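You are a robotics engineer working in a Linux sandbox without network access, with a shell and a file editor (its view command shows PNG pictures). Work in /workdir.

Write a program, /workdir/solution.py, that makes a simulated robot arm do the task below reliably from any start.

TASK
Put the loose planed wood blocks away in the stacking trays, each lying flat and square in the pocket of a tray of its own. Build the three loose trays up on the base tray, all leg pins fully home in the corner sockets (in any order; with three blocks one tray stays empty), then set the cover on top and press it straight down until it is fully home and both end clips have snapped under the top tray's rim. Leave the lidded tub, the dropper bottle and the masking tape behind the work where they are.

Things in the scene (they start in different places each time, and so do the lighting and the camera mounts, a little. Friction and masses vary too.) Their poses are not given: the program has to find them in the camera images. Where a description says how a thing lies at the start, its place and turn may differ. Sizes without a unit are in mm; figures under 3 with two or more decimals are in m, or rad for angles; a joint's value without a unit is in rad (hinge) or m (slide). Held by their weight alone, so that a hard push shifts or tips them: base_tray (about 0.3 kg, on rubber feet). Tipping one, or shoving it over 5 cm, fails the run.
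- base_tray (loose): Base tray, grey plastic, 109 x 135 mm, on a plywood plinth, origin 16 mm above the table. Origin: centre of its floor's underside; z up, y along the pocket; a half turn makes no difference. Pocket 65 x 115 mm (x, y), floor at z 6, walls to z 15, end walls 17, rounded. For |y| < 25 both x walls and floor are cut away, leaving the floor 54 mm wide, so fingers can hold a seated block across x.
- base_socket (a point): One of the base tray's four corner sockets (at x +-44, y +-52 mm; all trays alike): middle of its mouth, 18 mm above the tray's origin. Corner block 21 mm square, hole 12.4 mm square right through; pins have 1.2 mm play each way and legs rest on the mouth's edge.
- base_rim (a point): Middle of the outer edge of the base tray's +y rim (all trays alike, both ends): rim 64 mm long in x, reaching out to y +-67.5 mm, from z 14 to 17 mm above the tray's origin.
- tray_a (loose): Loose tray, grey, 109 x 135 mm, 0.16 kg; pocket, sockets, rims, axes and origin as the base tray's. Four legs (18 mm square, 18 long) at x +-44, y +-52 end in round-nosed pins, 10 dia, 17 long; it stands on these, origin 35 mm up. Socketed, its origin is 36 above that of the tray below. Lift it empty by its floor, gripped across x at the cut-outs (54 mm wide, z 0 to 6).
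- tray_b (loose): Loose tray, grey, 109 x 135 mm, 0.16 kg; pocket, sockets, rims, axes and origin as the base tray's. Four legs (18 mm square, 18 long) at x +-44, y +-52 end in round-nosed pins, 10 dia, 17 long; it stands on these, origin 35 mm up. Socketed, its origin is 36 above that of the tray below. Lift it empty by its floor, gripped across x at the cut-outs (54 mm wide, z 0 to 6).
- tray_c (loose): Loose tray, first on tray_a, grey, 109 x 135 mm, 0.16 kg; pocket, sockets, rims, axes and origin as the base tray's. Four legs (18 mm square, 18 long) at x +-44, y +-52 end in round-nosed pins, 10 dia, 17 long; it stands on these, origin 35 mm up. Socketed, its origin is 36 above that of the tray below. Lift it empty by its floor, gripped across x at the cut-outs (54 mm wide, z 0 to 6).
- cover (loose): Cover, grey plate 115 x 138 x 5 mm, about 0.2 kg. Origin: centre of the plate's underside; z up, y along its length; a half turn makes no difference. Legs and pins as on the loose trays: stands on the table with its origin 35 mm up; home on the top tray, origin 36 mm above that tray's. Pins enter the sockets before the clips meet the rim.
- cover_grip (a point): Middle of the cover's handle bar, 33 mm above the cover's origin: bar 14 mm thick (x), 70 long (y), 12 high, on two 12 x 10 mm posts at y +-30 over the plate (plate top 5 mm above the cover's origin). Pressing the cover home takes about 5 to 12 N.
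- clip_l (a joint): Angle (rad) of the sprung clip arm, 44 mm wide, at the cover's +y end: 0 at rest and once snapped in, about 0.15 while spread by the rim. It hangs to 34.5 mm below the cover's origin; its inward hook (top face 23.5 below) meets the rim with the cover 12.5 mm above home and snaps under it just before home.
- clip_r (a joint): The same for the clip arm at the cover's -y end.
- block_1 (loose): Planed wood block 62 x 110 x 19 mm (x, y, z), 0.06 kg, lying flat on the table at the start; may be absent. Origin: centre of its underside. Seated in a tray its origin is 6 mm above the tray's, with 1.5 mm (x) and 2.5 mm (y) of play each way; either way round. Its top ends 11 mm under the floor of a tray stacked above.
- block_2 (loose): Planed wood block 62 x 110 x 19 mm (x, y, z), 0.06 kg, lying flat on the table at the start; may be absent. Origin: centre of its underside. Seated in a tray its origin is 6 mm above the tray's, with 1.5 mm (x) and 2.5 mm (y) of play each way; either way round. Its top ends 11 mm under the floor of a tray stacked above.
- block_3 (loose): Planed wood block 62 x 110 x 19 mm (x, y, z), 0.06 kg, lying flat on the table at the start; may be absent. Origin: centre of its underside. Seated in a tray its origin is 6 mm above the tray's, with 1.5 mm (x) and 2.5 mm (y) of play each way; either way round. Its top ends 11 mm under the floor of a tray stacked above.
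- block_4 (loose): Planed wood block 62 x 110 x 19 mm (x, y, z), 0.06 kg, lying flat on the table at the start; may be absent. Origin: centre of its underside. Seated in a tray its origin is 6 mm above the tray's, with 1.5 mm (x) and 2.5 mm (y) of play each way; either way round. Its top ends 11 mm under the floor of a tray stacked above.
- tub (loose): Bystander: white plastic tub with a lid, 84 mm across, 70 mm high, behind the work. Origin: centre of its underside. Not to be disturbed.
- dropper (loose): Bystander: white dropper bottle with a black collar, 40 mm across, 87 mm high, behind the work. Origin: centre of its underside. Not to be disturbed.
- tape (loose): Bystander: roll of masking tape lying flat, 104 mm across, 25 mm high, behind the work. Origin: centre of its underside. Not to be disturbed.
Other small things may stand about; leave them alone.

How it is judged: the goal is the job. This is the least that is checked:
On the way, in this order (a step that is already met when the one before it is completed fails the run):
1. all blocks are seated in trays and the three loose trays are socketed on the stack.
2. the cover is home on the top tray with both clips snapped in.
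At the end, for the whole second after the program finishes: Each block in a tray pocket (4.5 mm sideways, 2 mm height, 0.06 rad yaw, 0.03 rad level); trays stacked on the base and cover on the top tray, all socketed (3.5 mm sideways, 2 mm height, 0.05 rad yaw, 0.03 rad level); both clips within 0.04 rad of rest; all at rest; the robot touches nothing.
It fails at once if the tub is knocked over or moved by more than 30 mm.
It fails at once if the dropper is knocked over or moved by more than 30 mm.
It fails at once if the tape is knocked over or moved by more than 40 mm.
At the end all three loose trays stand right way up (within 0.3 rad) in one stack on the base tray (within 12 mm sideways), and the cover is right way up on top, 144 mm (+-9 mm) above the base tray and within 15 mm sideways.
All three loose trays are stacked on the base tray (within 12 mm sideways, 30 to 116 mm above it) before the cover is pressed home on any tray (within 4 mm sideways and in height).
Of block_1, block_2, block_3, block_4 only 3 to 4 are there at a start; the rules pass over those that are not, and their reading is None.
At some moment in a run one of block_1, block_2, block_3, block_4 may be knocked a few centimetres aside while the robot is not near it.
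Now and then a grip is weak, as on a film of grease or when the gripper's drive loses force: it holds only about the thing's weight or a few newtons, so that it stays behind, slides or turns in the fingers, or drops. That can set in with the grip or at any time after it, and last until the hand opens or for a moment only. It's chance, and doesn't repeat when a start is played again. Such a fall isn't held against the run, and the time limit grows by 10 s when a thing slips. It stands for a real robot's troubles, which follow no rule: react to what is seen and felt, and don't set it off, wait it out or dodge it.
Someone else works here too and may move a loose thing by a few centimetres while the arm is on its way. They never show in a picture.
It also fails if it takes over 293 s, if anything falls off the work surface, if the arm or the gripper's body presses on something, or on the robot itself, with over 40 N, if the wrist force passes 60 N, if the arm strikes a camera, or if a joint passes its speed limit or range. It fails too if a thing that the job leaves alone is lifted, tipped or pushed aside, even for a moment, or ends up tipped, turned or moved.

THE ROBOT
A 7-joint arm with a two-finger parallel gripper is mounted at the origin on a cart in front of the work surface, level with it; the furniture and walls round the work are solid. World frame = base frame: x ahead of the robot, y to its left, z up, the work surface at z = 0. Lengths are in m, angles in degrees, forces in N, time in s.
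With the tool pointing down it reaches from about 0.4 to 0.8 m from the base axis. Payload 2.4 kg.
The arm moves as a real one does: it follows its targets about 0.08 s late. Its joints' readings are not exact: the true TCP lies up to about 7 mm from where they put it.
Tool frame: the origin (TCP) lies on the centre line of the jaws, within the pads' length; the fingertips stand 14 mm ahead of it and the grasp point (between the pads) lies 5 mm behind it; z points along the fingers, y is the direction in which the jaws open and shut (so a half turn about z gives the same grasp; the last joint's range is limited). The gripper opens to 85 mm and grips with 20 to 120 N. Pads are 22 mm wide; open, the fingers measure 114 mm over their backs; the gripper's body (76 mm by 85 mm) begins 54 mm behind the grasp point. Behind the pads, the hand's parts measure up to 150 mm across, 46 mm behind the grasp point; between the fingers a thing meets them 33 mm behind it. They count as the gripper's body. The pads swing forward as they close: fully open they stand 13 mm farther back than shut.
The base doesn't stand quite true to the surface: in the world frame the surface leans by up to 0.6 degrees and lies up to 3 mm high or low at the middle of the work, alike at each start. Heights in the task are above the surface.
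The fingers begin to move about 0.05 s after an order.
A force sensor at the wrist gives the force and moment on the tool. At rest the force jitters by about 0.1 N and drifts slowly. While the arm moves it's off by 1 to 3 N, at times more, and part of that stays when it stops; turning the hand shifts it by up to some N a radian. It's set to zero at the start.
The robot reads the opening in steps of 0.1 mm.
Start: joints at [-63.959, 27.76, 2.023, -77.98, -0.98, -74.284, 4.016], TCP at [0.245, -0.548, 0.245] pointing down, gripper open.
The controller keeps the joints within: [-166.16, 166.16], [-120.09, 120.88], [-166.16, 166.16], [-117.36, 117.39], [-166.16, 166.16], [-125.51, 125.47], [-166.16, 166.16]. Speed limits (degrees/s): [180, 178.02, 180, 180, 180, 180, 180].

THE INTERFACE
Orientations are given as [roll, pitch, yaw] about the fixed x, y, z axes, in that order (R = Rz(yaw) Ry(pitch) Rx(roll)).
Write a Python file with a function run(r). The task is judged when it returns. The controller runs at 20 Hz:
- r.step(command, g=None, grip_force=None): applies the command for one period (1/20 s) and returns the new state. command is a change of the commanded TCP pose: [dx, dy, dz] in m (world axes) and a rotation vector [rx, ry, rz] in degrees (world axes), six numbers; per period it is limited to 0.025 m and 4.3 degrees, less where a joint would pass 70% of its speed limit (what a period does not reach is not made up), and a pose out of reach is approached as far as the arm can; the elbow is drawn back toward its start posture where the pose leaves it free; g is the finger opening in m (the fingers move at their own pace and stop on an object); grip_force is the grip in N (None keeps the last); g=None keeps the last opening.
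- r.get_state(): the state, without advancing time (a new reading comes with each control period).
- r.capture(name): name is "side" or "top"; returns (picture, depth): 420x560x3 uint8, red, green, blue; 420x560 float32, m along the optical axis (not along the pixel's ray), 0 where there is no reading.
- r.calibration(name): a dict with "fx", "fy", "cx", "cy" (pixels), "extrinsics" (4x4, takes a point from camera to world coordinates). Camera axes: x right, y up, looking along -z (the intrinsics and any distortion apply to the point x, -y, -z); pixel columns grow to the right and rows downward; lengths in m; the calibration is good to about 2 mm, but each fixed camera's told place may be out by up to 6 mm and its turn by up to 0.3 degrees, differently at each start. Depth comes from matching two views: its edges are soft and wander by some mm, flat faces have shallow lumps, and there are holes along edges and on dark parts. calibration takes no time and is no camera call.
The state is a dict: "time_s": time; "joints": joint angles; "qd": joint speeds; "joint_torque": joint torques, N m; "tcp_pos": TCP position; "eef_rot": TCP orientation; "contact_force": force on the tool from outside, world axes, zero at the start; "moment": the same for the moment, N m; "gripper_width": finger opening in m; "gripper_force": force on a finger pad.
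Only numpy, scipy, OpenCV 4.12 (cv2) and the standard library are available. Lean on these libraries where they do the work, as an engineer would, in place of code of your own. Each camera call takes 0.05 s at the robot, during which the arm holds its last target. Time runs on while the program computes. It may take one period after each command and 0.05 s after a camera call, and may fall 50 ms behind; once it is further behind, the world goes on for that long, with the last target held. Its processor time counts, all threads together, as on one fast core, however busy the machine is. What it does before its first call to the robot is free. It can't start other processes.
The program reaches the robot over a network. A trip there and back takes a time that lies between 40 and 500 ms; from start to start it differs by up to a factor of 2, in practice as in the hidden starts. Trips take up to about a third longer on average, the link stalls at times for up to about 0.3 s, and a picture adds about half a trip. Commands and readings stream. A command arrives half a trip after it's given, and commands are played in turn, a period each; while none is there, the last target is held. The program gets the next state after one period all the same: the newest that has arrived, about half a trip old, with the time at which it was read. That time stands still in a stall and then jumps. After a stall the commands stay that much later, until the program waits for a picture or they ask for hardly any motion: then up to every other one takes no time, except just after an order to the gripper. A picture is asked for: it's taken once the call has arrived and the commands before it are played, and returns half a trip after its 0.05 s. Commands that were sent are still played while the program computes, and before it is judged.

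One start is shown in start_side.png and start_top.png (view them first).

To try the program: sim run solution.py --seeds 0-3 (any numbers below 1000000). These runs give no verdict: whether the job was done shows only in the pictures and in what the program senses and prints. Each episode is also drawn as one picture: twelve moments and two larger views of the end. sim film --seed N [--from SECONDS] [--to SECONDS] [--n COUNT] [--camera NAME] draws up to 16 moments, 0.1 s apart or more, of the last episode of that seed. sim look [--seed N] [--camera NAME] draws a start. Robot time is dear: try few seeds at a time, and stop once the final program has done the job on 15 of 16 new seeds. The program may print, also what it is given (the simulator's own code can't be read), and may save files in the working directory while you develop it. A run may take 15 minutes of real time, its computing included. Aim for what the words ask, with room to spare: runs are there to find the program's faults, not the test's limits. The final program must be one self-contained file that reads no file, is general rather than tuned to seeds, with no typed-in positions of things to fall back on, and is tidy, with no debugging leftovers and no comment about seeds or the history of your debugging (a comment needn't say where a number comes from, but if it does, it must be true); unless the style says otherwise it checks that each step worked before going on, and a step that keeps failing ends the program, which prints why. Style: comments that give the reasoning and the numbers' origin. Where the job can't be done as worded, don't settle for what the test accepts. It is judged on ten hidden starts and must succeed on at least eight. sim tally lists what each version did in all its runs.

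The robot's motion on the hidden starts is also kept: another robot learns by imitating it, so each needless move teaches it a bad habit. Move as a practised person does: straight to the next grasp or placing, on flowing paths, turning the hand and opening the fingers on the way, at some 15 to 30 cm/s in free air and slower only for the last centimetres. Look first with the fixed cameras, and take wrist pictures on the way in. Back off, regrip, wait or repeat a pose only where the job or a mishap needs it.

View /workdir/start_side.png

View /workdir/start_top.png

```bash
cd /workdir; ls -la; sim --help; sim run --help; sim film --help; sim look --help; nproc; python3 -V; python3 -c "import matplotlib"
```

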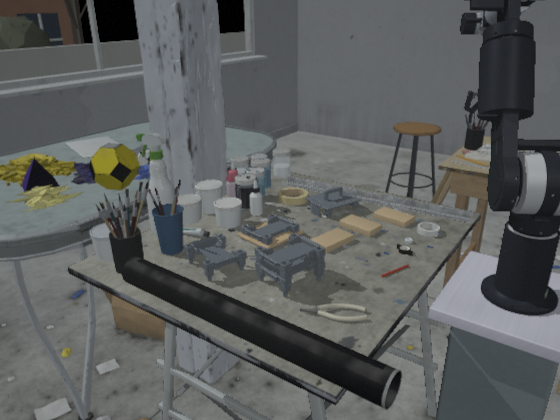

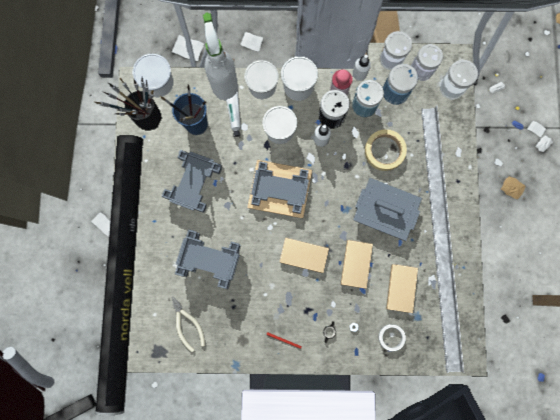

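```text
total 696
drwxr-xr-x  3 agent agent   4096 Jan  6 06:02 .
drwxr-xr-x 23 root  root    4096 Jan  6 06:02 ..
drwxr-xr-x  2 agent agent   4096 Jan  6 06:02 pics
-rw-r--r--  1 agent agent 306524 Jan  1  1970 start_side.png
-rw-r--r--  1 agent agent 391810 Jan  1  1970 start_top.png
usage: sim [-h] {run,look,film,tally} ...

positional arguments:
  {run,look,film,tally}

options:
  -h, --help            show this help message and exit
usage: sim run [-h] [--seeds SEEDS] [--film] program

positional arguments:
  program

options:
  -h, --help     show this help message and exit
  --seeds SEEDS
  --film
usage: sim film [-h] [--seed SEED] [--from START] [--to STOP] [--n N]
                [--camera CAMERA]

options:
  -h, --help       show this help message and exit
  --seed SEED
  --from START
  --to STOP
  --n N
  --camera CAMERA
usage: sim look [-h] [--seed SEED] [--camera CAMERA]

options:
  -h, --help       show this help message and exit
  --seed SEED
  --camera CAMERA
4
Python 3.13.15
Traceback (most recent call last):
  File "<string>", line 1, in <module>
    import matplotlib
ModuleNotFoundError: No module named 'matplotlib'
```

```bash
cd /workdir; mkdir -p data; cat > cap.py <<'E'
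import numpy as np, time, pickle, os
def run(r):
    s=r.get_state(); print(s)
    d={'s':s}
    for n in ('top','side'):
        d['cal_'+n]=r.calibration(n)
        d[n]=[]
        for i in range(4):
            d[n].append(r.capture(n)); print(r.get_state()['time_s'])
    print(d['cal_top'],d['cal_side'])
    k=len(os.listdir('data'))
    pickle.dump(d,open('data/c%d_%d.pkl'%(k,os.getpid()),'wb'))
E
time sim run cap.py --seeds 0-5; ls data pics; sim tally
```

```text
seed 0: ran (3.38 s)
  peaks (forces smoothed over 0.04 s; joint_speed as a share of its limit): {'wrist_N': 0.02, 'joint_speed': 0.0}
  printed:
    {'time_s': 0.0, 'joints': array([-63.95815122,  27.8178935 ,   2.02694301, -78.02897819,
            -0.97438123, -74.28457303,   4.01660583]), 'qd': array([-0.13405361, -0.05735948, -0.1093077 , -0.01956399,  0.0623248 ,
            0.2254879 ,  0.01724121]), 'joint_torque': array([-3.44244902e-01, -3.48085851e+01, -1.65275631e+00,  1.42778157e+01,
           -6.49231610e-01,  1.97294470e-02,  2.80752056e-02]), 'tcp_pos': array([ 0.2449969 , -0.54726166,  0.24430832]), 'eef_rot': array([-1.79999647e+02,  1.14734634e-01, -6.58811557e+01]), 'contact_force': array([0., 0., 0.]), 'moment': array([-0.00405777, -0.00262471, -0.00610352]), 'gripper_force': 0.0, 'gripper_width': 0.085384}
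    0.175
    0.425
    0.7
    0.9583
    1.2167
    1.475
    1.7083
    2.0
    {'fx': 554.3059808410289, 'fy': 554.3059808410289, 'cx': 280.0709275434034, 'cy': 207.35537068093421, 'extrinsics': array([[ 0.00262701,  0.98688773, -0.1613868 ,  0.39300163],
           [-0.99997394,  0.00150727, -0.00706024,  0.07224695],
           [-0.00672441,  0.16140114,  0.98686598,  1.37167603],
           [ 0.        ,  0.        ,  0.        ,  1.        ]])} {'fx': 479.2913368228975, 'fy': 479.2913368228975, 'cx': 287.27014885450444, 'cy': 214.07970481839868, 'extrinsics': array([[-0.82744443,  0.20934581, -0.52106626, -0.10982791],
           [-0.56106981, -0.34647983,  0.75176618,  1.05615861],
           [-0.02315984,  0.91439929,  0.40415042,  0.61065308],
           [ 0.        ,  0.        ,  0.        ,  1.        ]])}
seed 1: ran (3.4 s)
  peaks (forces smoothed over 0.04 s; joint_speed as a share of its limit): {'wrist_N': 0.02, 'joint_speed': 0.0}
  printed:
    {'time_s': 0.0, 'joints': array([-63.95804337,  27.81799233,   2.02679261, -78.02908554,
            -0.97435076, -74.28428777,   4.01639266]), 'qd': array([-0.11408012, -0.00663395,  0.15128537,  0.09859825,  0.07947019,
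            0.12180985,  0.05637294]), 'joint_torque': array([-3.40146290e-01, -3.47780875e+01, -1.63809502e+00,  1.43141196e+01,
           -6.22064767e-01,  3.14426483e-02,  2.75976957e-02]), 'tcp_pos': array([ 0.24499703, -0.54726214,  0.24430664]), 'eef_rot': array([-1.79999678e+02,  1.14655632e-01, -6.58809743e+01]), 'contact_force': array([0., 0., 0.]), 'moment': array([ 0.00602302, -0.01378039,  0.00407707]), 'gripper_force': 0.0, 'gripper_width': 0.085384}
    0.1917
    0.4167
    0.7333
    0.9917
    1.2417
    1.4667
    1.7667
    2.0333
    {'fx': 554.3059808410289, 'fy': 554.3059808410289, 'cx': 280.0709275434034, 'cy': 207.35537068093421, 'extrinsics': array([[-0.0191512 ,  0.99037514, -0.13707773,  0.39279705],
           [-0.99980472, -0.01963834, -0.00220209,  0.06159667],
           [-0.00487287,  0.13700879,  0.99055785,  1.36709645],
           [ 0.        ,  0.        ,  0.        ,  1.        ]])} {'fx': 479.2913368228975, 'fy': 479.2913368228975, 'cx': 287.27014885450444, 'cy': 214.07970481839868, 'extrinsics': array([[-0.83705554,  0.22032142, -0.50079586, -0.09234408],
           [-0.54689824, -0.36287887,  0.75446752,  1.06094329],
           [-0.01550288,  0.90541559,  0.42424317,  0.63397335],
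           [ 0.        ,  0.        ,  0.        ,  1.        ]])}
seed 2: ran (3.83 s)
  peaks (forces smoothed over 0.04 s; joint_speed as a share of its limit): {'wrist_N': 0.02, 'joint_speed': 0.0}
  printed:
    {'time_s': 0.0, 'joints': array([-63.95789821,  27.81799602,   2.02686197, -78.02898825,
            -0.9744681 , -74.28420125,   4.01646454]), 'qd': array([ 0.08767954,  0.04786303,  0.08566686, -0.11914096,  0.06260883,
            0.05211632,  0.01415141]), 'joint_torque': array([-3.44795089e-01, -3.48060808e+01, -1.68367605e+00,  1.42774830e+01,
           -6.40876477e-01,  2.17992732e-02, -4.91273179e-03]), 'tcp_pos': array([ 0.24499907, -0.54726265,  0.24430731]), 'eef_rot': array([-1.79999746e+02,  1.14469178e-01, -6.58808094e+01]), 'contact_force': array([0., 0., 0.]), 'moment': array([ 0.00151688,  0.00791364, -0.00431007]), 'gripper_force': 0.0, 'gripper_width': 0.085384}
    0.275
    0.5667
    0.8667
    1.2083
    1.5167
    1.825
    2.15
    2.425
    {'fx': 554.3059808410289, 'fy': 554.3059808410289, 'cx': 280.0709275434034, 'cy': 207.35537068093421, 'extrinsics': array([[-0.02908526,  0.98713283, -0.15723494,  0.37894702],
           [-0.99944356, -0.03128895, -0.0115577 ,  0.05381586],
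           [-0.0163287 ,  0.15681129,  0.98749359,  1.39583897],
           [ 0.        ,  0.        ,  0.        ,  1.        ]])} {'fx': 479.2913368228975, 'fy': 479.2913368228975, 'cx': 287.27014885450444, 'cy': 214.07970481839868, 'extrinsics': array([[-0.82221289,  0.21089464, -0.52866758, -0.08724416],
           [-0.56822909, -0.3578101 ,  0.74100448,  1.05593444],
           [-0.03288873,  0.90966773,  0.41403255,  0.62903722],
           [ 0.        ,  0.        ,  0.        ,  1.        ]])}
seed 3: ran (3.63 s)
  peaks (forces smoothed over 0.04 s; joint_speed as a share of its limit): {'wrist_N': 0.02, 'joint_speed': 0.0}
  printed:
    {'time_s': 0.0, 'joints': array([-63.95800281,  27.81797662,   2.02675426, -78.0290005 ,
            -0.97420561, -74.28434459,   4.01649854]), 'qd': array([ 0.01638246,  0.07482031, -0.02314264, -0.08733897, -0.00356538,
           -0.06497574, -0.00366072]), 'joint_torque': array([-3.13832113e-01, -3.47930573e+01, -1.66775360e+00,  1.42496311e+01,
           -6.41669358e-01,  3.95008248e-02,  3.39626678e-02]), 'tcp_pos': array([ 0.24499784, -0.54726199,  0.24430731]), 'eef_rot': array([-1.79999554e+02,  1.14620872e-01, -6.58811143e+01]), 'contact_force': array([0., 0., 0.]), 'moment': array([-0.00400858, -0.00557265, -0.00852155]), 'gripper_force': 0.0, 'gripper_width': 0.085384}
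    0.2167
    0.4667
    0.7917
    1.075
    1.3667
    1.65
    1.9333
    2.2417
    {'fx': 554.3059808410289, 'fy': 554.3059808410289, 'cx': 280.0709275434034, 'cy': 207.35537068093421, 'extrinsics': array([[-0.01235752,  0.98945498, -0.14431263,  0.39421872],
           [-0.99983374, -0.0141623 , -0.01148545,  0.05343468],
           [-0.01340814,  0.1441467 ,  0.98946549,  1.39081689],
           [ 0.        ,  0.        ,  0.        ,  1.        ]])} {'fx': 479.2913368228975, 'fy': 479.2913368228975, 'cx': 287.27014885450444, 'cy': 214.07970481839868, 'extrinsics': array([[-0.80491533,  0.26191943, -0.53245613, -0.11027731],
           [-0.59309663, -0.32691321,  0.73577451,  1.05350763],
           [ 0.0186467 ,  0.90803412,  0.41848099,  0.62561446],
           [ 0.        ,  0.        ,  0.        ,  1.        ]])}
seed 4: ran (3.07 s)
  peaks (forces smoothed over 0.04 s; joint_speed as a share of its limit): {'wrist_N': 0.02, 'joint_speed': 0.0}
  printed:
    {'time_s': 0.0, 'joints': array([-63.95801796,  27.81799687,   2.02683152, -78.02891403,
            -0.97432827, -74.28435195,   4.01626451]), 'qd': array([-0.03695697, -0.06144616, -0.05889412,  0.01264935,  0.0488203 ,
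           -0.00922907, -0.00401486]), 'joint_torque': array([-3.33850509e-01, -3.48307626e+01, -1.67889840e+00,  1.42830759e+01,
           -6.55543079e-01,  6.19486957e-02, -1.23007628e-02]), 'tcp_pos': array([ 0.24499812, -0.54726266,  0.24430772]), 'eef_rot': array([-1.79999631e+02,  1.14555177e-01, -6.58807952e+01]), 'contact_force': array([0., 0., 0.]), 'moment': array([ 0.01582807, -0.01136838,  0.01699754]), 'gripper_force': 0.0, 'gripper_width': 0.085384}
    0.175
    0.3667
    0.5667
    0.8
    1.0333
    1.225
    1.5083
    1.725
    {'fx': 554.3059808410289, 'fy': 554.3059808410289, 'cx': 280.0709275434034, 'cy': 207.35537068093421, 'extrinsics': array([[-3.26285632e-02,  9.86056422e-01, -1.63181217e-01,
             3.95001539e-01],
           [-9.99454163e-01, -3.30352302e-02,  2.21547640e-04,
             5.98336913e-02],
           [-5.17227060e-03,  1.63099376e-01,  9.86596088e-01,
             1.36368767e+00],
           [ 0.00000000e+00,  0.00000000e+00,  0.00000000e+00,
             1.00000000e+00]])} {'fx': 479.2913368228975, 'fy': 479.2913368228975, 'cx': 287.27014885450444, 'cy': 214.07970481839868, 'extrinsics': array([[-0.81551866,  0.24709895, -0.52332726, -0.10332926],
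           [-0.57853931, -0.32482605,  0.74818467,  1.06220884],
           [ 0.01488531,  0.91292395,  0.40785816,  0.63450022],
           [ 0.        ,  0.        ,  0.        ,  1.        ]])}
seed 5: ran (3.14 s)
  peaks (forces smoothed over 0.04 s; joint_speed as a share of its limit): {'wrist_N': 0.02, 'joint_speed': 0.0}
  printed:
    {'time_s': 0.0, 'joints': array([-63.95799468,  27.81788252,   2.02680348, -78.02916497,
            -0.97430778, -74.28448746,   4.01623185]), 'qd': array([-0.06446005, -0.12186719,  0.04534746, -0.02169323,  0.0566409 ,
           -0.15413747, -0.08320682]), 'joint_torque': array([-3.21130051e-01, -3.48381700e+01, -1.65094690e+00,  1.42355932e+01,
           -6.61046436e-01,  1.42252527e-02,  4.05208003e-02]), 'tcp_pos': array([ 0.24499705, -0.5472604 ,  0.24430721]), 'eef_rot': array([-1.79999646e+02,  1.14827378e-01, -6.58807655e+01]), 'contact_force': array([0., 0., 0.]), 'moment': array([-0.00133765,  0.00358048,  0.00573954]), 'gripper_force': 0.0, 'gripper_width': 0.085384}
    0.1167
    0.5083
    0.7167
    0.9167
    1.1583
    1.3667
    1.575
    1.7917
    {'fx': 554.3059808410289, 'fy': 554.3059808410289, 'cx': 280.0709275434034, 'cy': 207.35537068093421, 'extrinsics': array([[-0.01967369,  0.98546477, -0.16873685,  0.36929385],
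           [-0.99977429, -0.02074468, -0.00458642,  0.05975175],
           [-0.00802015,  0.16860853,  0.98565047,  1.39358776],
           [ 0.        ,  0.        ,  0.        ,  1.        ]])} {'fx': 479.2913368228975, 'fy': 479.2913368228975, 'cx': 287.27014885450444, 'cy': 214.07970481839868, 'extrinsics': array([[-0.83006642,  0.21368314, -0.51510121, -0.08132838],
           [-0.55688043, -0.36657818,  0.74532183,  1.05087509],
           [-0.02956216,  0.9055164 ,  0.4232802 ,  0.61980996],
           [ 0.        ,  0.        ,  0.        ,  1.        ]])}
6 run
data:
c0_888.pkl
c1_889.pkl
c2_890.pkl
c3_892.pkl
c4_922.pkl
c5_923.pkl

pics:
version 1, cap.py: 6 runs, on seeds 0-5; peak wrist force 0 N, highest fall 0 mm, largest shift of a thing to be left alone 0 mm
The program as it stands hasn't run.

real	1m14.859s
user	0m0.066s
sys	0m0.001s
```

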